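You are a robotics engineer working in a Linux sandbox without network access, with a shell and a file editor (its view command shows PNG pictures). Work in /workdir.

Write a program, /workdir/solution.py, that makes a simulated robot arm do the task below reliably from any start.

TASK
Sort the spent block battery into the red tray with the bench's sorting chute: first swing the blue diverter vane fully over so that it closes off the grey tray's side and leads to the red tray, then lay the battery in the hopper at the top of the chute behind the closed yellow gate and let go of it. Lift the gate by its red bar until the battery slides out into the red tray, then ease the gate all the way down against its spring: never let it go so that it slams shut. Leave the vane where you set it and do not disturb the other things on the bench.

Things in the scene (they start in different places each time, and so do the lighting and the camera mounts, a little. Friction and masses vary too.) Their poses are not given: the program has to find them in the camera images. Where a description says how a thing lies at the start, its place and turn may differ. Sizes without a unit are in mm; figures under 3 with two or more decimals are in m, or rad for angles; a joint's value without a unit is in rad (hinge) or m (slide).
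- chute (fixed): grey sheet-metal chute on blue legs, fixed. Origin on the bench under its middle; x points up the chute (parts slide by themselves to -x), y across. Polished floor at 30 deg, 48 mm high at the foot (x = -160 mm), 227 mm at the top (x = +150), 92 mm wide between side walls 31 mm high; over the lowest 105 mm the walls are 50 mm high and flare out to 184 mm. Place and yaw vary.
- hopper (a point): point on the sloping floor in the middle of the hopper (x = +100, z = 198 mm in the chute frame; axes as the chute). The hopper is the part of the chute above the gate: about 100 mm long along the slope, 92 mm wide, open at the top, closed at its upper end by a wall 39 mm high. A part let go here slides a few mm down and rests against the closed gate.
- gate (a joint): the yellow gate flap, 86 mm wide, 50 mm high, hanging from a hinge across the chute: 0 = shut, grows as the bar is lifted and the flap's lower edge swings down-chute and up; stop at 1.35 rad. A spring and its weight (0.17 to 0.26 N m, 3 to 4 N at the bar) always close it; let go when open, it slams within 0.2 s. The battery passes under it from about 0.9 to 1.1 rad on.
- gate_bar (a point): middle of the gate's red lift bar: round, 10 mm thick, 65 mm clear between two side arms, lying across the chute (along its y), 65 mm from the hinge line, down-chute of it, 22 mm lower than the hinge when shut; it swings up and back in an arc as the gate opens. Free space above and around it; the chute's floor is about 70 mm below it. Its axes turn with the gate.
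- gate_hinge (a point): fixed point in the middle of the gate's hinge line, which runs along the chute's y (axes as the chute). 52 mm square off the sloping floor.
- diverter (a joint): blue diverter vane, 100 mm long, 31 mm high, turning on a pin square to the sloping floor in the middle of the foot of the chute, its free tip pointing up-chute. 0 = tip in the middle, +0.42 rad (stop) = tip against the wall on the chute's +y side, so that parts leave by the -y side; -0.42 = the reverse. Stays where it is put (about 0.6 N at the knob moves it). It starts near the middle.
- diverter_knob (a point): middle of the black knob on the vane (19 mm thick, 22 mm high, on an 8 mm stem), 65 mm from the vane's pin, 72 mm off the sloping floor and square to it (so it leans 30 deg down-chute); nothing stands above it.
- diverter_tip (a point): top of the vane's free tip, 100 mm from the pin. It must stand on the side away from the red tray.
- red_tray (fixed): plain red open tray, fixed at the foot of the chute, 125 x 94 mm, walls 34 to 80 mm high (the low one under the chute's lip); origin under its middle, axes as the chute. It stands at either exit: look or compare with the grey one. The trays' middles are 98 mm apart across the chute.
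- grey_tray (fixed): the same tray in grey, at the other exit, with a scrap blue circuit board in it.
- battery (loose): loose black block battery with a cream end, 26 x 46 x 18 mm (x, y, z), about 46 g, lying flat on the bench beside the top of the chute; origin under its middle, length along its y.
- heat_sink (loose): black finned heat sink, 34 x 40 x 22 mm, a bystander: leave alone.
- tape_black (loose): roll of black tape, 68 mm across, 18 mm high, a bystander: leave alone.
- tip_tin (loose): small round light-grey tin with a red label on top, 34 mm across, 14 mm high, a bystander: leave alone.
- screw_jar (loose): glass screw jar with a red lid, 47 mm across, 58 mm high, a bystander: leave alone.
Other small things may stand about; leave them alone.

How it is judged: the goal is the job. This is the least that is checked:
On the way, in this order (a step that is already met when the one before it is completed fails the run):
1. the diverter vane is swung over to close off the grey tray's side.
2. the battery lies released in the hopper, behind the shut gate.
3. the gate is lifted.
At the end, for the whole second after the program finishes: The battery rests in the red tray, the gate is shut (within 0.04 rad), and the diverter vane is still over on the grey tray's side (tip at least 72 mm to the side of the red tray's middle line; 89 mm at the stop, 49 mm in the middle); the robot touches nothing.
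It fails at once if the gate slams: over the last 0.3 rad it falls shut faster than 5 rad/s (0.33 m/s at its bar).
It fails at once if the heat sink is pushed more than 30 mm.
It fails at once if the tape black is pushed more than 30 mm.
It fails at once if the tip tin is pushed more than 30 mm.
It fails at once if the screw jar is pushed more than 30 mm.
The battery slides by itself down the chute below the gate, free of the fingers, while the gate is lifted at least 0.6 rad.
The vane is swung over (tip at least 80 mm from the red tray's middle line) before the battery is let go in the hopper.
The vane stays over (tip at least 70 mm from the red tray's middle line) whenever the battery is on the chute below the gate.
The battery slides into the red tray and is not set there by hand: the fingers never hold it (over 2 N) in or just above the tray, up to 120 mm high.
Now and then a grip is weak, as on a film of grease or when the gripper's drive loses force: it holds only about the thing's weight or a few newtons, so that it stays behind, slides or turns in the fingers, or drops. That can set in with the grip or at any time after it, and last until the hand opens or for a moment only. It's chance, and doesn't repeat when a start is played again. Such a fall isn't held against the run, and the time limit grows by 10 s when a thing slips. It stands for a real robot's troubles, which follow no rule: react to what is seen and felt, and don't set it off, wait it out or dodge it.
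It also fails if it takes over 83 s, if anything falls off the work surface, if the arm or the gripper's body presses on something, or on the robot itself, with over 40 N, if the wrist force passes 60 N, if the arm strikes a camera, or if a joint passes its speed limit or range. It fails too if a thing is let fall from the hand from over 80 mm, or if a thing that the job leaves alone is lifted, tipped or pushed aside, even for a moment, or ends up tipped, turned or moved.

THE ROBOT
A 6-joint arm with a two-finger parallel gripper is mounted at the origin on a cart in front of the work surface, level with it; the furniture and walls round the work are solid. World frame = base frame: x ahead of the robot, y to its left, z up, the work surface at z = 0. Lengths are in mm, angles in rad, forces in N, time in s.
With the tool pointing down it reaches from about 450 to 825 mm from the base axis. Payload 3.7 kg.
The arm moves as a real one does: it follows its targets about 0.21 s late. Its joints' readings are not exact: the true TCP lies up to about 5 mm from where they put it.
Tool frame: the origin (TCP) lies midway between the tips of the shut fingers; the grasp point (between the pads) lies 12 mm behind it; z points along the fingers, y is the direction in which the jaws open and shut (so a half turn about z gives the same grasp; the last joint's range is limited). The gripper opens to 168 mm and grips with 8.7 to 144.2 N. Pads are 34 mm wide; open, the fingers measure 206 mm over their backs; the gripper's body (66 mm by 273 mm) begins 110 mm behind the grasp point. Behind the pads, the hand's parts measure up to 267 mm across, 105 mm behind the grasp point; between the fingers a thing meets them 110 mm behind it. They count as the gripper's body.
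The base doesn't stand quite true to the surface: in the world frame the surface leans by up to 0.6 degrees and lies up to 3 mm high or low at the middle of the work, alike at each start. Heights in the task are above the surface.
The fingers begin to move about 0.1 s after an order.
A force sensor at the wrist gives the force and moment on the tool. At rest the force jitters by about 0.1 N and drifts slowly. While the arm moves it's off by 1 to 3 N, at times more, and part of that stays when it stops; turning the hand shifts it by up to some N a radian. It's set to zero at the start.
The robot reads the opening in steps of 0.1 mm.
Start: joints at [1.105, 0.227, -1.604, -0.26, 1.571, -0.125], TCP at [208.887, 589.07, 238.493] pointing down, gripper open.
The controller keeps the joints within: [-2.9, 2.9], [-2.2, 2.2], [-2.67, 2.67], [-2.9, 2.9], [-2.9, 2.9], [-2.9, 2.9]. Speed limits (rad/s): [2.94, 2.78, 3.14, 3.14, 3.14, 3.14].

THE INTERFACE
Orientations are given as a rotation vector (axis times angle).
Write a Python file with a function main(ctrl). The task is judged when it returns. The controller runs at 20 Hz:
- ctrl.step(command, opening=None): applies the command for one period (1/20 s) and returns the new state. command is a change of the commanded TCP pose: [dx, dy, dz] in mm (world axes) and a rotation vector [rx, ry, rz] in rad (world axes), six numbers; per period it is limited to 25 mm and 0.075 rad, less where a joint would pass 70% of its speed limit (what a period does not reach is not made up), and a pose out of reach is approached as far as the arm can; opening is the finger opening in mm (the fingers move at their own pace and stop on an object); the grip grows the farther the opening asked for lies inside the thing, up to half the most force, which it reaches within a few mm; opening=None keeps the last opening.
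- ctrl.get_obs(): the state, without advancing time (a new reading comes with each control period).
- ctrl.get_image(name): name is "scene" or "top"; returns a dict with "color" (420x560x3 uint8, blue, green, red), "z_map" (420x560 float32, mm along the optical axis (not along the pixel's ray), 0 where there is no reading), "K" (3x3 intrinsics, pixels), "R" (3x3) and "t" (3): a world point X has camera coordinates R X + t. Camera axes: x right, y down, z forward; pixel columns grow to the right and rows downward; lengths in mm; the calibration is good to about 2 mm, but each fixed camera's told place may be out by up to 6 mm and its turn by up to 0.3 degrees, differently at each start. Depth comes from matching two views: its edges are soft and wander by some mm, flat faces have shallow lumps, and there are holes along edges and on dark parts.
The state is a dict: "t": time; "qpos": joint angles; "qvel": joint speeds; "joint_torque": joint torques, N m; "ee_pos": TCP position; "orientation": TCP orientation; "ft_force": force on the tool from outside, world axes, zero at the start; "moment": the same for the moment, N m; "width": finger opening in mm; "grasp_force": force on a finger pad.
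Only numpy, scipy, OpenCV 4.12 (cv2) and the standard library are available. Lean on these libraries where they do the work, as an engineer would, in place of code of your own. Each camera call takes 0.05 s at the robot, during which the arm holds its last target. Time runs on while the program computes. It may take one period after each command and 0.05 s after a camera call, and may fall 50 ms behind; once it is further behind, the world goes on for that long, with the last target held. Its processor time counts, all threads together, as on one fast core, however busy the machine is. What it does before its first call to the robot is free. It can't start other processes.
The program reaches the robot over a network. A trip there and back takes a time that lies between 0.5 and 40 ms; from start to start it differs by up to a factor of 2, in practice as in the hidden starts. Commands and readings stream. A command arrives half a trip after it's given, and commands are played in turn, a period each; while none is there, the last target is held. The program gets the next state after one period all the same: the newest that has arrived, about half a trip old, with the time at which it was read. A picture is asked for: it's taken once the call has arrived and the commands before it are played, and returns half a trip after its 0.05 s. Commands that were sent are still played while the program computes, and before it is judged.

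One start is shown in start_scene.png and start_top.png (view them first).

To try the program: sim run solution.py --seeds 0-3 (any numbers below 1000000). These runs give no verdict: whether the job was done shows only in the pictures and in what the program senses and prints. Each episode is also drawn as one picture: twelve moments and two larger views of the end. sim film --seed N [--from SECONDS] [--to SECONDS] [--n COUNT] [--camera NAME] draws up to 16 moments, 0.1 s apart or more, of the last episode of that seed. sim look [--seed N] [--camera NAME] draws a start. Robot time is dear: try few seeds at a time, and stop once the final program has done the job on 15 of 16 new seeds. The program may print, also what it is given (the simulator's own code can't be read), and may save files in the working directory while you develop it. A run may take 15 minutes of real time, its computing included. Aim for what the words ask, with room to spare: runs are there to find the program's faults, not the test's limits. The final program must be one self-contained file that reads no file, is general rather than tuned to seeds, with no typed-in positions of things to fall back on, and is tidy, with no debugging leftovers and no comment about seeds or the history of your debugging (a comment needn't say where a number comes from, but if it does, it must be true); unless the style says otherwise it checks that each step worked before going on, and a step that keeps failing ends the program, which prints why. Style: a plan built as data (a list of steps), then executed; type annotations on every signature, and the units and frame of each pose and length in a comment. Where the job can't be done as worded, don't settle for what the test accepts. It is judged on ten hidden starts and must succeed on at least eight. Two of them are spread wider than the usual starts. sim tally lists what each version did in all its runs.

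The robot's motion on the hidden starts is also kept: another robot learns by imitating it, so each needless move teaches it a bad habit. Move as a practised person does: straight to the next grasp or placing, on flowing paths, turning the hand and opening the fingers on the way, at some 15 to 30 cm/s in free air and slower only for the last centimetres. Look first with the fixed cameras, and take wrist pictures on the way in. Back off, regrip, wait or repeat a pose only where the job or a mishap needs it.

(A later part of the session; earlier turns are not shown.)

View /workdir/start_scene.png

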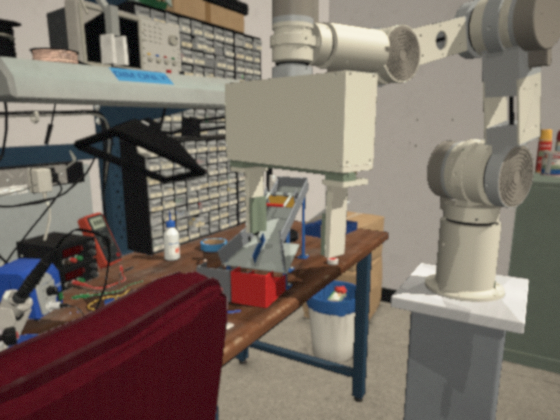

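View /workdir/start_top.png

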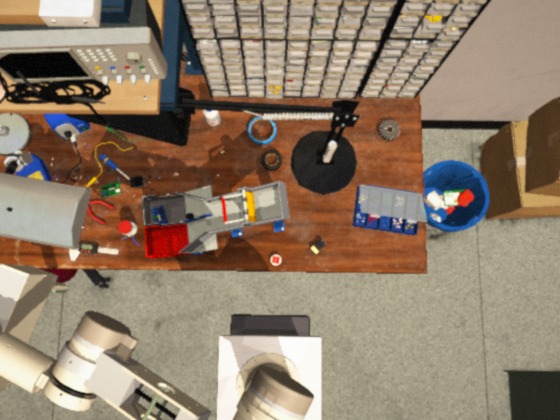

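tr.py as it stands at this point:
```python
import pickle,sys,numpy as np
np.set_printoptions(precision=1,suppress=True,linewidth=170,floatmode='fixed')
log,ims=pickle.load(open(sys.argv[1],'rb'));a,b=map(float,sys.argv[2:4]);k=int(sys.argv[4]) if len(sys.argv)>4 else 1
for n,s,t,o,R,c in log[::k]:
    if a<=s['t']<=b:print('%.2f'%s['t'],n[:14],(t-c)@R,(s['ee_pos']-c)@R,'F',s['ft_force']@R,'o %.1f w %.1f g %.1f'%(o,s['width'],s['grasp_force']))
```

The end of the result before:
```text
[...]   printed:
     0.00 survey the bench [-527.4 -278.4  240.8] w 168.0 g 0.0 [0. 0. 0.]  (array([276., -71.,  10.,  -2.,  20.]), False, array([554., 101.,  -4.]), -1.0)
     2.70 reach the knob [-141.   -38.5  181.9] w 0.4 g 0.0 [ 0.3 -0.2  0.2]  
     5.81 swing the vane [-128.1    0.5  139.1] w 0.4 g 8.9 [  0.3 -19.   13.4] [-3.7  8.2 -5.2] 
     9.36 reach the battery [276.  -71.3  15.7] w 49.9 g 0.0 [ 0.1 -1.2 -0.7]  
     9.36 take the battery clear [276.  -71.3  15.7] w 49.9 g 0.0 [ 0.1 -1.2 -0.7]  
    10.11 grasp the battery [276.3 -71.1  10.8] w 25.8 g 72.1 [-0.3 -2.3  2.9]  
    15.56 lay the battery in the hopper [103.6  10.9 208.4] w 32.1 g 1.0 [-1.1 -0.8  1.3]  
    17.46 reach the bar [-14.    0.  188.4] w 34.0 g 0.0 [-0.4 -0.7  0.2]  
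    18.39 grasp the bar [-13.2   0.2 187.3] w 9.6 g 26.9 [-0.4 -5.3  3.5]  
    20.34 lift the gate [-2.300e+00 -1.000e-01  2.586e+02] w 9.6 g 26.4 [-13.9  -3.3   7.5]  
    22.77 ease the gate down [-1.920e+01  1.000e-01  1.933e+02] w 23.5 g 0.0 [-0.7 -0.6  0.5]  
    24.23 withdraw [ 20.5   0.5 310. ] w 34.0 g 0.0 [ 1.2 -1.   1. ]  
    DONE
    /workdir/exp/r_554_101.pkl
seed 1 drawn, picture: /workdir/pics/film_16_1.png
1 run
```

```bash
cd /workdir; python3 tr.py exp/r_554_101.pkl 3.4 6.3 | cut -c1-6,21-; python3 tr.py exp/r_554_101.pkl 9.3 10.4| cut -c1-6,21-;  python3 tr.py exp/r_554_101.pkl 14.4 16| cut -c1-6,21-; python3 tr.py exp/r_554_101.pkl 17.4 23| cut -c1-6,21-
```

View /workdir/pics/film_16_1.png

```text
3.43 s[-130.0  -24.4  137.0] [-134.5  -34.7  146.4] F [ 0.3 -1.1 -0.2] o 0.0 w 0.4 g 0.0
3.48 s[-130.0  -20.9  137.0] [-132.9  -33.2  143.2] F [ 0.1 -1.0 -1.0] o 0.0 w 0.4 g 0.0
3.53 s[-130.0  -17.4  137.0] [-131.6  -31.3  140.7] F [-0.0 -2.3 -1.0] o 0.0 w 0.4 g 0.0
3.58 s[-130.0  -14.5  137.0] [-130.9  -29.1  138.8] F [ 0.2 -1.8 -1.6] o 0.0 w 0.4 g 0.0
3.63 s[-130.0  -12.2  137.0] [-130.5  -26.2  137.9] F [ 0.0 -0.9 -1.2] o 0.0 w 0.4 g 0.0
3.68 s[-130.0  -10.5  137.0] [-130.4  -22.7  137.7] F [-0.2 -1.1 -0.8] o 0.0 w 0.4 g 0.0
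3.73 s[-130.0   -9.5  137.0] [-130.4  -19.4  137.6] F [ 0.2 -1.5  0.6] o 0.0 w 0.4 g 0.6
3.78 s[-130.0   -9.1  137.0] [-130.3  -16.4  137.6] F [-0.4 -0.8  1.0] o 0.0 w 0.4 g 0.4
3.83 s[-130.0   -8.8  137.0] [-130.3  -13.9  137.6] F [-0.4 -1.0  0.1] o 0.0 w 0.4 g 0.4
3.88 s[-130.0   -8.5  137.0] [-130.4  -12.1  137.5] F [-0.8 -1.1  0.4] o 0.0 w 0.4 g 0.3
3.93 s[-130.0   -8.2  137.0] [-130.3  -10.9  137.4] F [-1.0 -1.5 -0.2] o 0.0 w 0.4 g 0.3
3.98 s[-130.0   -7.9  137.0] [-130.3  -10.1  137.4] F [-1.1 -1.4 -0.3] o 0.0 w 0.4 g 0.3
4.03 s[-130.0   -7.6  137.0] [-130.3   -9.5  137.5] F [-0.8 -1.5 -0.6] o 0.0 w 0.4 g 0.3
4.08 s[-130.0   -7.3  137.0] [-130.3   -9.0  137.6] F [-0.6 -1.5 -0.5] o 0.0 w 0.4 g 0.3
4.13 s[-130.0   -7.0  137.0] [-130.3   -8.5  137.8] F [-0.6 -1.4 -0.5] o 0.0 w 0.4 g 0.3
4.18 s[-130.0   -6.7  137.0] [-130.3   -8.1  137.9] F [-0.6 -1.5 -0.4] o 0.0 w 0.4 g 0.3
4.23 s[-130.0   -6.4  137.0] [-130.3   -7.7  137.9] F [-0.6 -1.4 -0.4] o 0.0 w 0.4 g 0.3
4.28 s[-130.0   -6.1  137.0] [-130.3   -7.4  137.9] F [-1.1 -1.4 -0.2] o 0.0 w 0.4 g 0.3
4.33 s[-130.0   -5.8  137.0] [-130.3   -7.0  137.8] F [-0.9 -1.5  0.2] o 0.0 w 0.4 g 0.3
4.38 s[-130.0   -5.5  137.0] [-130.3   -6.7  137.8] F [-1.1 -1.4  0.3] o 0.0 w 0.4 g 0.3
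4.43 s[-130.0   -5.2  137.0] [-130.3   -6.4  137.7] F [-0.8 -1.5  0.3] o 0.0 w 0.4 g 0.3
4.48 s[-130.0   -4.9  137.0] [-130.3   -6.1  137.7] F [-0.9 -1.6  0.3] o 0.0 w 0.4 g 0.3
4.53 s[-130.0   -4.6  137.0] [-130.2   -5.8  137.7] F [-0.9 -1.4  0.2] o 0.0 w 0.4 g 0.3
4.58 s[-130.0   -4.3  137.0] [-130.2   -5.5  137.6] F [-0.8 -1.4  0.4] o 0.0 w 0.4 g 0.3
4.63 s[-130.0   -4.0  137.0] [-130.2   -5.3  137.6] F [-0.9 -1.2  0.2] o 0.0 w 0.4 g 0.3
4.68 s[-130.0   -3.7  137.0] [-130.2   -5.0  137.6] F [-0.9 -1.4  0.0] o 0.0 w 0.4 g 0.3
4.73 s[-130.0   -3.4  137.0] [-130.2   -4.7  137.5] F [-0.9 -1.4  0.2] o 0.0 w 0.4 g 0.3
4.78 s[-130.0   -3.1  137.0] [-130.2   -4.4  137.5] F [-0.9 -1.5 -0.0] o 0.0 w 0.4 g 0.3
4.83 s[-130.0   -2.8  137.0] [-130.2   -4.1  137.5] F [-1.0 -1.5  0.1] o 0.0 w 0.4 g 0.3
4.88 s[-130.0   -2.5  137.0] [-130.2   -3.8  137.5] F [-0.8 -1.5 -0.0] o 0.0 w 0.4 g 0.3
4.93 s[-130.0   -2.2  137.0] [-130.2   -3.5  137.5] F [-0.9 -1.6 -0.0] o 0.0 w 0.4 g 0.3
4.98 s[-130.0   -1.9  137.0] [-130.2   -3.2  137.5] F [-0.6 -1.7  0.1] o 0.0 w 0.4 g 0.3
5.03 s[-130.0   -1.6  137.0] [-130.2   -2.9  137.5] F [-0.8 -1.6 -0.0] o 0.0 w 0.4 g 0.3
5.08 s[-130.0   -1.3  137.0] [-130.2   -2.6  137.5] F [-1.1 -1.6 -0.2] o 0.0 w 0.4 g 0.3
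5.13 s[-130.0   -1.0  137.0] [-130.2   -2.3  137.5] F [-1.0 -1.3 -0.1] o 0.0 w 0.4 g 0.3
5.18 s[-130.0   -0.7  137.0] [-130.2   -2.0  137.5] F [-1.0 -1.5  0.1] o 0.0 w 0.4 g 0.3
5.23 s[-130.0   -0.4  137.0] [-130.2   -1.7  137.5] F [-1.3 -1.4 -0.2] o 0.0 w 0.4 g 0.3
5.28 s[-130.0   -0.1  137.0] [-130.2   -1.4  137.5] F [-1.0 -1.6 -0.3] o 0.0 w 0.4 g 0.4
5.33 s[-130.0    0.2  137.0] [-130.2   -1.1  137.5] F [-1.1 -1.6 -0.2] o 0.0 w 0.4 g 0.4
5.38 s[-130.0    0.5  137.0] [-130.2   -0.8  137.5] F [-0.9 -1.6 -0.2] o 0.0 w 0.4 g 0.4
5.43 s[-130.0    0.8  137.0] [-130.2   -0.5  137.5] F [-0.9 -1.5 -0.3] o 0.0 w 0.4 g 0.4
5.48 s[-130.0    1.1  137.0] [-130.3   -0.2  137.5] F [-1.1 -1.6 -0.2] o 0.0 w 0.4 g 0.4
5.53 s[-130.0    1.4  137.0] [-130.3    0.1  137.5] F [-1.0 -1.5  0.0] o 0.0 w 0.4 g 0.4
5.58 s[-130.0    1.7  137.0] [-130.2    0.4  137.5] F [-1.2 -1.5 -0.2] o 0.0 w 0.4 g 0.4
5.63 s[-130.0    2.0  137.0] [-130.2    0.6  137.5] F [-1.6 -4.4  1.0] o 0.0 w 0.4 g 1.9
5.68 s[-130.0    2.3  137.0] [-130.2    0.8  137.4] F [-1.1 -9.4  5.5] o 0.0 w 0.4 g 4.2
5.73 s[-130.2    0.8  137.4] [-130.2    0.9  137.3] F [ -0.3 -14.4   9.4] o 0.0 w 0.4 g 6.6
5.86 r[-128.4   -0.1  139.8] [-128.1    0.4  139.0] F [  0.1 -18.0  13.4] o 0.0 w 0.4 g 8.4
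5.91 r[-129.1   -0.8  141.3] [-128.1    0.4  139.1] F [ -0.2 -17.6  13.0] o 0.0 w 0.4 g 8.1
5.96 r[-130.0   -1.9  143.4] [-128.1    0.3  139.1] F [ -0.9 -13.8   8.7] o 0.0 w 0.4 g 6.3
6.01 r[-131.1   -3.2  146.6] [-128.1    0.1  139.3] F [-2.2 -5.4  0.2] o 0.0 w 0.4 g 2.3
6.06 r[-132.0   -4.5  151.7] [-128.0   -0.2  139.8] F [ 0.0 -0.4  0.3] o 0.0 w 0.4 g 0.0
6.11 r[-132.8   -5.7  158.7] [-128.1   -1.0  140.8] F [-0.3 -0.5 -0.7] o 0.0 w 0.4 g 0.0
6.16 r[-133.1   -7.8  166.7] [-128.7   -2.2  142.7] F [-0.2 -0.3 -1.6] o 0.0 w 0.4 g 0.0
6.21 r[-132.0  -11.0  174.4] [-129.5   -3.4  146.0] F [-0.6 -0.9 -1.1] o 0.0 w 0.4 g 0.0
6.26 r[-129.8  -15.5  181.8] [-130.5   -4.6  151.0] F [-0.9 -0.2 -0.6] o 0.0 w 0.4 g 0.0
9.31 r[276.3 -71.5  10.1] [275.9 -71.5  17.7] F [-0.3 -0.9 -1.2] o 50.0 w 49.9 g 0.0
9.36 r[276.3 -71.5   9.8] [276.0 -71.3  15.7] F [ 0.1 -1.2 -0.7] o 50.0 w 49.9 g 0.0
9.41 g[276.3 -71.5   9.8] [276.1 -71.2  14.4] F [-0.4 -1.1 -0.8] o 50.0 w 49.9 g 0.0
9.46 g[276.3 -71.5   9.8] [276.3 -71.0  13.4] F [-0.3 -1.0 -0.7] o 50.0 w 49.9 g 0.0
9.51 g[276.3 -71.5   9.8] [276.4 -70.9  12.8] F [-0.0 -1.1 -0.4] o 46.0 w 49.9 g 0.0
9.56 g[276.3 -71.5   9.8] [276.5 -70.9  12.3] F [-0.3 -0.8 -0.1] o 42.0 w 49.9 g 0.0
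9.61 g[276.3 -71.5   9.8] [276.5 -70.9  12.0] F [-0.2 -1.0 -0.2] o 38.0 w 48.9 g 0.0
9.66 g[276.3 -71.5   9.8] [276.5 -70.9  11.8] F [ 0.0 -1.1 -0.1] o 36.9 w 45.8 g 0.0
9.71 g[276.3 -71.5   9.8] [276.5 -70.9  11.7] F [-0.2 -0.9  0.0] o 33.8 w 42.2 g 0.0
9.76 g[276.3 -71.5   9.8] [276.5 -70.9  11.5] F [-0.1 -1.0  0.1] o 30.2 w 39.0 g 0.0
9.81 g[276.3 -71.5   9.8] [276.5 -71.0  11.3] F [ 0.0 -1.0  0.2] o 27.0 w 36.6 g 0.0
9.86 g[276.3 -71.5   9.8] [276.4 -71.1  11.1] F [-0.1 -1.0 -0.0] o 24.6 w 33.7 g 0.0
9.91 g[276.3 -71.5   9.8] [276.4 -71.1  11.0] F [ 0.0 -1.2  0.0] o 21.7 w 30.4 g 0.1
9.96 g[276.3 -71.5   9.8] [276.3 -71.2  10.8] F [-0.1 -1.2  0.0] o 18.4 w 27.3 g 0.1
10.01  [276.3 -71.5   9.8] [276.3 -71.2  10.8] F [-0.3 -2.1  2.1] o 15.3 w 25.8 g 72.1
10.06  [276.3 -71.5   9.8] [276.3 -71.2  10.8] F [-0.3 -2.1  2.3] o 13.8 w 25.8 g 72.1
10.11  [276.3 -71.5   9.8] [276.3 -71.1  10.8] F [-0.3 -2.3  2.9] o 21.8 w 25.8 g 72.1
10.16  [276.3 -71.5  10.7] [276.3 -71.1  10.8] F [-0.2 -2.5  3.3] o 21.8 w 25.8 g 72.1
10.21  [276.3 -71.5  12.4] [276.3 -71.1  10.8] F [-0.4 -2.6  3.8] o 21.8 w 25.8 g 72.1
10.26  [276.3 -71.5  14.9] [276.3 -71.1  10.8] F [-0.4 -2.3  3.1] o 21.8 w 25.8 g 72.1
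10.31  [276.3 -71.5  18.3] [276.3 -71.2  10.8] F [ 0.3 -0.6  0.3] o 21.8 w 25.8 g 72.1
10.36  [276.3 -71.5  23.4] [276.1 -71.4  11.0] F [ 0.1 -0.8 -1.3] o 21.8 w 25.8 g 72.1
14.41  [102.0  10.9 211.8] [101.1  11.1 213.5] F [-0.6 -1.1 -0.4] o 21.8 w 25.8 g 72.1
14.46  [102.1  10.9 211.6] [101.3  11.1 213.3] F [-0.7 -1.1 -0.6] o 21.8 w 25.8 g 72.1
14.51  [102.3  10.9 211.3] [101.4  11.1 213.0] F [-0.7 -1.1 -0.6] o 21.8 w 25.8 g 72.1
14.56  [102.4  10.9 211.0] [101.6  11.1 212.7] F [-0.7 -1.0 -0.5] o 21.8 w 25.8 g 72.1
14.61  [102.6  10.9 210.8] [101.7  11.1 212.5] F [-0.6 -1.0 -0.4] o 21.8 w 25.8 g 72.1
14.66  [102.7  10.9 210.5] [101.9  11.1 212.2] F [-0.5 -0.9 -0.4] o 21.8 w 25.8 g 72.1
14.71  [102.9  10.9 210.3] [102.0  11.1 212.0] F [-0.6 -1.0 -0.4] o 21.8 w 25.8 g 72.1
14.76  [103.0  10.9 210.0] [102.2  11.1 211.7] F [-0.6 -0.8 -0.4] o 21.8 w 25.8 g 72.1
14.81  [103.2  10.9 209.7] [102.3  11.1 211.4] F [-0.4 -0.9 -0.5] o 21.8 w 25.8 g 72.1
14.86  [103.3  10.9 209.5] [102.5  11.1 211.2] F [-0.5 -0.9 -0.2] o 21.8 w 25.8 g 72.1
14.91  [103.5  10.9 209.2] [102.6  11.1 210.9] F [-0.5 -1.0 -0.2] o 21.8 w 25.8 g 72.1
14.96  [103.6  10.9 209.0] [102.8  11.1 210.7] F [-0.4 -1.1 -0.5] o 21.8 w 25.8 g 72.1
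15.01  [103.8  10.9 208.7] [102.9  11.1 210.4] F [-0.2 -1.0 -0.2] o 21.8 w 25.8 g 72.1
15.06  [103.9  10.9 208.4] [103.1  11.1 210.1] F [-0.5 -0.9 -0.4] o 21.8 w 25.8 g 72.1
15.11  [104.1  10.9 208.2] [103.2  11.1 209.9] F [-0.1 -1.1 -0.4] o 21.8 w 25.8 g 72.1
15.16  [104.2  10.9 207.9] [103.4  11.1 209.6] F [-0.3 -1.1 -0.3] o 21.8 w 25.8 g 72.1
15.21  [104.4  10.9 207.7] [103.5  11.1 209.4] F [-0.2 -1.2 -0.5] o 21.8 w 25.8 g 72.1
15.26  [104.5  10.9 207.4] [103.6  11.2 209.3] F [-2.4 -1.9  2.5] o 21.8 w 25.8 g 72.1
15.31  [103.6  11.2 209.3] [103.6  11.4 209.3] F [-3.9 -2.6  4.7] o 21.8 w 25.8 g 72.1
15.36  [103.6  11.2 209.3] [103.7  11.6 209.4] F [-5.3 -3.3  7.6] o 32.8 w 25.8 g 72.1
15.41  [103.6  11.2 209.3] [103.7  11.6 209.3] F [-6.0 -3.6  9.4] o 32.8 w 25.8 g 72.1
15.46  [103.6  11.2 209.3] [103.7  11.5 209.2] F [ 1.6 -1.6  0.9] o 32.8 w 27.0 g 0.0
15.51  [103.6  11.2 209.3] [103.6  11.1 208.5] F [-1.1 -1.0 -0.6] o 32.8 w 30.7 g 0.1
15.56  [103.6  11.2 209.3] [103.6  10.9 208.4] F [-1.1 -0.8  1.3] o 32.8 w 32.1 g 1.0
15.61 [103.1  11.2 210.1] [103.6  10.8 208.5] F [-0.6 -0.8  0.1] o 32.8 w 32.6 g 0.3
15.66 [102.3  11.2 211.5] [103.6  10.8 208.5] F [-0.5 -1.0 -0.3] o 32.8 w 32.7 g 0.1
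15.71 [101.0  11.2 213.8] [103.6  10.7 208.6] F [-0.4 -1.3 -0.6] o 32.8 w 32.8 g 0.1
15.76 [ 99.3  11.2 216.7] [103.6  10.6 208.8] F [-0.4 -1.1 -0.9] o 32.8 w 32.8 g 0.1
15.81 [ 96.8  11.2 221.1] [103.2  10.6 209.5] F [-0.2 -0.9 -1.2] o 32.8 w 32.8 g 0.1
15.86 [ 93.3  11.2 227.1] [102.4  10.6 210.8] F [ 0.0 -1.4 -1.0] o 32.8 w 32.8 g 0.1
15.91 [ 88.9  11.2 234.7] [101.2  10.6 212.8] F [ 0.1 -1.0 -1.3] o 32.8 w 32.8 g 0.1
15.96 [ 84.0  11.2 243.2] [ 99.4  10.6 215.7] F [ 0.4 -1.0 -0.7] o 32.8 w 32.8 g 0.1
17.41 [-13.5   0.0 186.6] [-14.3  -0.0 189.0] F [-0.1 -1.0 -0.4] o 34.0 w 34.0 g 0.0
17.46 [-13.5   0.0 186.6] [-14.0   0.0 188.4] F [-0.4 -0.7  0.2] o 34.0 w 34.0 g 0.0
17.59 [-13.5   0.0 186.6] [-13.9   0.2 187.8] F [-0.7 -0.8  0.3] o 30.0 w 34.0 g 0.0
17.64 [-13.5   0.0 186.6] [-13.9   0.3 187.7] F [-0.7 -0.8  0.2] o 26.0 w 34.0 g 0.0
17.69 [-13.5   0.0 186.6] [-13.9   0.3 187.6] F [-0.8 -0.7  0.2] o 22.0 w 32.8 g 0.0
17.74 [-13.5   0.0 186.6] [-13.9   0.2 187.5] F [-0.9 -0.7  0.2] o 18.0 w 29.9 g 0.0
17.79 [-13.5   0.0 186.6] [-13.9   0.2 187.4] F [-0.7 -0.7  0.2] o 17.0 w 26.3 g 0.0
17.84 [-13.5   0.0 186.6] [-13.9   0.2 187.4] F [-0.8 -0.7  0.3] o 16.0 w 22.3 g 0.0
17.89 [-13.5   0.0 186.6] [-13.8   0.2 187.3] F [-0.8 -0.7  0.5] o 15.0 w 19.1 g 0.0
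17.94 [-13.5   0.0 186.6] [-13.8   0.2 187.2] F [-0.7 -0.7  0.4] o 14.0 w 17.4 g 0.0
17.99 [-13.5   0.0 186.6] [-13.7   0.2 187.2] F [-0.7 -0.8  0.3] o 13.0 w 16.1 g 0.0
18.04 [-13.5   0.0 186.6] [-13.7   0.1 187.2] F [-0.8 -0.8  0.3] o 12.0 w 15.0 g 0.0
18.09 [-13.5   0.0 186.6] [-13.7   0.1 187.1] F [-0.6 -0.7  0.4] o 11.0 w 14.0 g 0.0
18.14 [-13.5   0.0 186.6] [-13.7   0.1 187.1] F [-0.6 -0.8  0.3] o 10.0 w 13.0 g 0.0
18.19 [-13.5   0.0 186.6] [-13.7   0.1 187.1] F [-0.7 -0.8  0.5] o 9.0 w 12.0 g 0.0
18.24 [-13.6   0.0 186.6] [-13.7   0.1 187.2] F [ 1.0 -1.3  1.7] o 9.0 w 10.9 g 1.4
18.29 [-13.5   0.0 186.6] [-13.3   0.2 187.4] F [ 3.2 -5.6  3.8] o 9.0 w 9.9 g 4.2
18.34 [-13.5   0.0 186.6] [-13.2   0.2 187.3] F [-0.5 -5.3  3.7] o 9.0 w 9.6 g 25.0
18.39 [-13.5   0.0 186.6] [-13.2   0.2 187.3] F [-0.4 -5.3  3.5] o 9.0 w 9.6 g 26.9
18.44 [-13.5   0.0 186.8] [-13.2   0.2 187.3] F [-0.5 -5.4  3.8] o 9.0 w 9.6 g 27.0
18.49 [-13.7   0.0 187.4] [-13.2   0.2 187.3] F [-0.4 -5.4  3.7] o 9.0 w 9.6 g 27.0
18.54 [-14.0   0.0 188.3] [-13.2   0.2 187.3] F [-0.4 -5.3  3.7] o 9.0 w 9.6 g 27.0
18.59 [-14.4   0.0 189.6] [-13.2   0.2 187.3] F [-0.4 -5.4  3.7] o 9.0 w 9.6 g 27.0
18.64 [-14.9   0.0 191.2] [-13.2   0.1 187.3] F [-1.6  0.1  3.1] o 9.0 w 9.6 g 27.0
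18.69 [-15.4   0.0 193.2] [-13.3   0.1 187.5] F [-1.1  4.9 -1.2] o 9.0 w 9.6 g 26.9
18.74 [-15.9   0.0 195.5] [-13.5   0.1 188.0] F [-1.2  8.1 -4.1] o 9.0 w 9.6 g 26.8
18.79 [-16.5   0.0 198.2] [-13.8   0.0 189.0] F [-1.3  9.3 -5.8] o 9.0 w 9.6 g 26.7
18.84 [-16.9   0.0 201.1] [-14.3   0.0 190.3] F [-2.2 10.6 -7.0] o 9.0 w 9.6 g 26.8
18.89 [-17.2   0.0 204.2] [-14.8  -0.0 192.0] F [-2.2 10.3 -6.0] o 9.0 w 9.6 g 26.8
18.94 [-17.4   0.0 207.6] [-15.5  -0.0 194.0] F [-2.8 10.8 -6.8] o 9.0 w 9.6 g 26.8
18.99 [-17.4   0.0 211.2] [-16.1  -0.0 196.4] F [-3.7 10.2 -7.1] o 9.0 w 9.6 g 26.8
19.04 [-17.2   0.0 214.9] [-16.7  -0.0 199.0] F [-5.0  9.9 -7.3] o 9.0 w 9.6 g 26.8
19.09 [-16.8   0.0 218.7] [-17.3  -0.1 201.9] F [-6.0 10.2 -7.3] o 9.0 w 9.6 g 26.8
19.14 [-16.2   0.0 222.5] [-17.7  -0.1 205.0] F [-6.8 10.0 -7.3] o 9.0 w 9.6 g 26.8
19.19 [-15.3   0.0 226.3] [-18.1  -0.1 208.3] F [-8.6  9.6 -6.9] o 9.0 w 9.6 g 26.8
19.24 [-14.2   0.0 230.0] [-18.3  -0.1 211.8] F [-10.0  10.3  -6.4] o 9.0 w 9.6 g 26.8
19.29 [-13.0   0.0 233.6] [-18.4  -0.1 215.4] F [-10.1   9.4  -6.6] o 9.0 w 9.6 g 26.7
19.34 [-11.6   0.0 237.1] [-18.2  -0.1 219.1] F [-9.3  9.0 -6.0] o 9.0 w 9.6 g 26.8
19.39 [-10.0   0.0 240.3] [-17.9  -0.1 222.8] F [-11.5   8.3  -4.9] o 9.0 w 9.6 g 26.8
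19.44 [ -8.4   0.0 243.3] [-17.3  -0.1 226.4] F [-13.7   7.7  -3.8] o 9.0 w 9.6 g 26.8
19.49 [ -6.8   0.0 246.0] [-16.6  -0.1 230.0] F [-15.9   6.5  -2.7] o 9.0 w 9.6 g 26.9
19.54 [ -5.3   0.0 248.5] [-15.8  -0.1 233.4] F [-17.3   5.4  -1.7] o 9.0 w 9.6 g 26.9
19.59 [ -3.8   0.0 250.8] [-14.8  -0.1 236.7] F [-19.7   4.2  -0.1] o 9.0 w 9.6 g 26.9
19.64 [ -2.4   0.0 252.8] [-13.7  -0.1 239.8] F [-21.3   2.3   2.0] o 9.0 w 9.6 g 26.9
19.69 [ -1.3   0.0 254.5] [-12.5  -0.1 242.7] F [-22.8   1.2   3.6] o 9.0 w 9.6 g 26.9
19.74 [ -0.4   0.0 256.0] [-11.2  -0.1 245.4] F [-23.5   0.3   4.7] o 9.0 w 9.6 g 26.9
19.79 [  0.3   0.0 257.2] [-10.0  -0.1 247.8] F [-23.1   0.5   5.5] o 9.0 w 9.6 g 26.8
19.84 [  0.8  -0.0 258.2] [ -8.8  -0.1 250.0] F [-22.8  -0.0   5.9] o 9.0 w 9.6 g 26.8
19.89 [  1.0   0.0 258.9] [ -7.6  -0.1 251.9] F [-23.2  -0.8   6.7] o 9.0 w 9.6 g 26.8
19.94 [  0.8   0.0 259.3] [ -6.5  -0.1 253.5] F [-22.1  -1.5   6.8] o 9.0 w 9.6 g 26.8
19.99 [  0.8   0.0 259.3] [ -5.6  -0.1 255.0] F [-20.7  -1.7   6.6] o 9.0 w 9.6 g 26.8
20.04 [  0.8   0.0 259.3] [ -4.8  -0.1 256.1] F [-19.4  -1.6   6.0] o 9.0 w 9.6 g 26.8
20.09 [  0.8   0.0 259.3] [ -4.1  -0.1 257.0] F [-18.2  -1.1   5.1] o 9.0 w 9.6 g 26.8
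20.14 [  0.8   0.0 259.3] [ -3.5  -0.1 257.6] F [-17.6  -5.8   8.7] o 9.0 w 9.6 g 26.5
20.19 [  0.8   0.0 259.3] [ -2.9  -0.1 258.1] F [-14.8  -4.0   8.6] o 9.0 w 9.6 g 25.8
20.24 [  0.8   0.0 259.3] [ -2.6  -0.1 258.4] F [-15.4  -4.2   7.8] o 9.0 w 9.6 g 26.7
20.29 [  0.8   0.0 259.3] [ -2.5  -0.1 258.5] F [-14.7  -3.1   6.6] o 9.0 w 9.6 g 26.8
20.34 [  0.8   0.0 259.3] [ -2.3  -0.1 258.6] F [-13.9  -3.3   7.5] o 9.0 w 9.6 g 26.4
20.48  [  0.5   0.0 259.4] [ -2.2  -0.1 258.6] F [-14.0  -3.1   6.7] o 9.0 w 9.6 g 26.9
20.52  [ -0.1   0.0 259.2] [ -2.2  -0.1 258.6] F [-13.9  -3.0   6.7] o 9.0 w 9.6 g 26.9
20.57  [ -1.1   0.0 258.7] [ -2.2  -0.1 258.7] F [-13.0  -2.2   5.7] o 9.0 w 9.6 g 26.9
20.62  [ -2.2   0.0 257.9] [ -2.2  -0.1 258.7] F [-11.4  -1.2   4.2] o 9.0 w 9.6 g 26.9
20.68  [ -3.6   0.0 256.8] [ -2.1  -0.1 258.8] F [-9.7  0.0  2.4] o 9.0 w 9.6 g 26.9
20.73  [ -5.2   0.0 255.3] [ -2.1  -0.1 258.9] F [-7.6  0.5  1.2] o 9.0 w 9.6 g 26.8
20.77  [ -6.9   0.0 253.6] [ -2.4  -0.1 258.6] F [-6.1  0.6  0.5] o 9.0 w 9.6 g 26.7
20.82  [ -8.6   0.0 251.5] [ -2.9  -0.1 258.0] F [-4.6 -0.6  1.1] o 9.0 w 9.6 g 26.8
20.88  [-10.5   0.0 249.1] [ -3.7  -0.1 257.2] F [-3.7 -2.9  2.7] o 9.0 w 9.6 g 26.8
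20.93  [-12.3   0.0 246.4] [ -4.6  -0.1 256.1] F [-1.8 -0.5  2.0] o 9.0 w 9.6 g 26.9
20.98  [-14.1   0.0 243.4] [ -5.7  -0.1 254.6] F [ 2.2 -1.6 -0.9] o 9.0 w 9.6 g 26.9
21.02  [-15.6   0.0 240.1] [ -7.3  -0.0 252.7] F [-1.2 -7.9  1.9] o 9.0 w 9.6 g 26.9
21.07  [-17.2   0.0 236.7] [ -9.3  -0.0 250.4] F [-1.1 -8.6  2.0] o 9.0 w 9.6 g 27.0
21.12  [-18.5   0.0 233.1] [-11.2   0.0 247.7] F [-2.9 -8.1  2.4] o 9.0 w 9.6 g 27.0
21.18  [-19.7   0.0 229.4] [-13.0   0.0 244.9] F [-0.6 -6.8  0.0] o 9.0 w 9.6 g 27.0
21.23  [-20.6   0.0 225.7] [-14.5   0.1 241.9] F [-0.3 -7.0  0.1] o 9.0 w 9.6 g 27.1
21.27  [-21.3   0.0 221.9] [-16.0   0.1 238.7] F [-0.9 -5.9  0.5] o 9.0 w 9.6 g 27.0
21.32  [-21.7   0.0 218.2] [-17.3   0.1 235.3] F [-0.5 -5.9  0.6] o 9.0 w 9.6 g 27.0
21.38  [-21.9   0.0 214.6] [-18.5   0.2 231.8] F [ 0.1 -6.0  0.8] o 9.0 w 9.6 g 27.1
21.43  [-22.0   0.0 211.1] [-19.5   0.2 228.1] F [-0.4 -5.3  1.0] o 9.0 w 9.6 g 27.0
21.48  [-21.8   0.0 207.9] [-20.3   0.2 224.4] F [-0.6 -4.8  0.7] o 9.0 w 9.6 g 27.0
21.52  [-21.5   0.0 204.9] [-20.9   0.3 220.7] F [-0.6 -4.9  0.8] o 9.0 w 9.6 g 27.0
21.57  [-21.2   0.0 202.2] [-21.3   0.3 217.2] F [-0.2 -4.6  1.1] o 9.0 w 9.6 g 27.0
21.62  [-20.7   0.0 199.8] [-21.4   0.3 213.8] F [-0.0 -3.8  0.7] o 9.0 w 9.6 g 27.0
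21.68  [-20.3   0.0 197.7] [-21.4   0.3 210.5] F [ 1.1 -2.7  1.2] o 9.0 w 9.6 g 27.0
21.73  [-19.8   0.0 196.0] [-21.3   0.3 207.6] F [ 4.9 -2.3  2.3] o 9.0 w 9.6 g 27.1
21.77  [-19.3   0.0 194.7] [-21.0   0.4 204.9] F [ 5.3 -1.6  1.6] o 9.0 w 9.6 g 27.0
21.82  [-18.9   0.0 193.8] [-20.6   0.4 202.5] F [ 5.2 -1.9  2.5] o 9.0 w 9.6 g 26.9
21.88  [-18.7   0.0 193.2] [-20.2   0.4 200.4] F [ 5.5 -1.9  2.3] o 9.0 w 9.6 g 27.0
21.93  [-18.5   0.0 193.1] [-19.8   0.4 198.6] F [ 5.1 -2.0  1.9] o 9.0 w 9.6 g 26.9
21.98  [-18.5   0.0 193.0] [-19.4   0.4 197.1] F [ 4.8 -1.9  2.1] o 9.0 w 9.6 g 26.9
22.02  [-18.4   0.0 192.9] [-19.1   0.4 196.0] F [ 4.2 -1.6  2.2] o 9.0 w 9.6 g 26.9
22.07  [-18.4   0.0 192.7] [-18.8   0.4 195.2] F [ 3.5 -1.2  2.4] o 9.0 w 9.6 g 26.9
22.12  [-18.3   0.0 192.5] [-18.7   0.4 194.8] F [ 2.9 -1.6  2.1] o 9.0 w 9.6 g 26.9
22.18  [-18.2   0.0 192.2] [-18.6   0.4 194.4] F [ 2.7 -2.0  2.2] o 9.0 w 9.6 g 26.9
22.23  [-18.1   0.0 191.9] [-18.5   0.4 194.2] F [ 3.4 -1.9  2.6] o 9.0 w 9.6 g 27.0
22.27  [-18.0   0.0 191.6] [-18.4   0.4 194.0] F [ 2.7 -3.4  4.9] o 9.0 w 9.6 g 27.0
22.32  [-17.9   0.0 191.4] [-18.4   0.5 193.8] F [ 1.6 -6.6  8.0] o 9.0 w 9.6 g 27.1
22.38  [-18.4   0.5 193.8] [-18.3   0.5 193.7] F [ 1.3 -9.5 11.1] o 9.0 w 9.6 g 27.1
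22.43  [-18.4   0.5 193.8] [-18.3   0.5 193.6] F [  0.9 -11.0  13.1] o 10.0 w 9.6 g 27.1
22.48  [-18.4   0.5 193.8] [-18.3   0.5 193.6] F [  0.5 -11.1  13.4] o 13.4 w 9.6 g 27.1
22.52  [-18.4   0.5 193.8] [-18.3   0.5 193.6] F [ 1.5 -5.6  9.1] o 16.9 w 9.9 g 8.5
22.57  [-18.4   0.5 193.8] [-18.5   0.4 193.5] F [-0.5  0.2  1.2] o 20.3 w 11.1 g 0.0
22.62  [-18.4   0.5 193.8] [-19.1  -0.0 193.0] F [-0.9 -1.2  0.1] o 23.7 w 13.7 g 0.0
22.68  [-18.4   0.5 193.8] [-19.1  -0.1 193.0] F [-0.6 -0.8  0.3] o 27.1 w 16.8 g 0.0
22.73  [-18.4   0.5 193.8] [-19.2  -0.1 193.2] F [-0.5 -0.7  0.4] o 30.6 w 20.1 g 0.0
22.77  [-18.4   0.5 193.8] [-19.2   0.1 193.3] F [-0.7 -0.6  0.5] o 34.0 w 23.5 g 0.0
22.82 9   0.5 194.5] [-19.2   0.1 193.5] F [-0.7 -0.7  0.4] o 34.0 w 27.0 g 0.0
22.88 9   0.5 195.9] [-19.1   0.2 193.6] F [-0.7 -0.6  0.5] o 34.0 w 30.4 g 0.0
22.93 5   0.5 197.9] [-19.0   0.2 193.8] F [-0.7 -0.6  0.4] o 34.0 w 32.7 g 0.0
22.98 6   0.5 200.6] [-19.0   0.2 194.0] F [-0.5 -0.7  0.3] o 34.0 w 33.6 g 0.0
```

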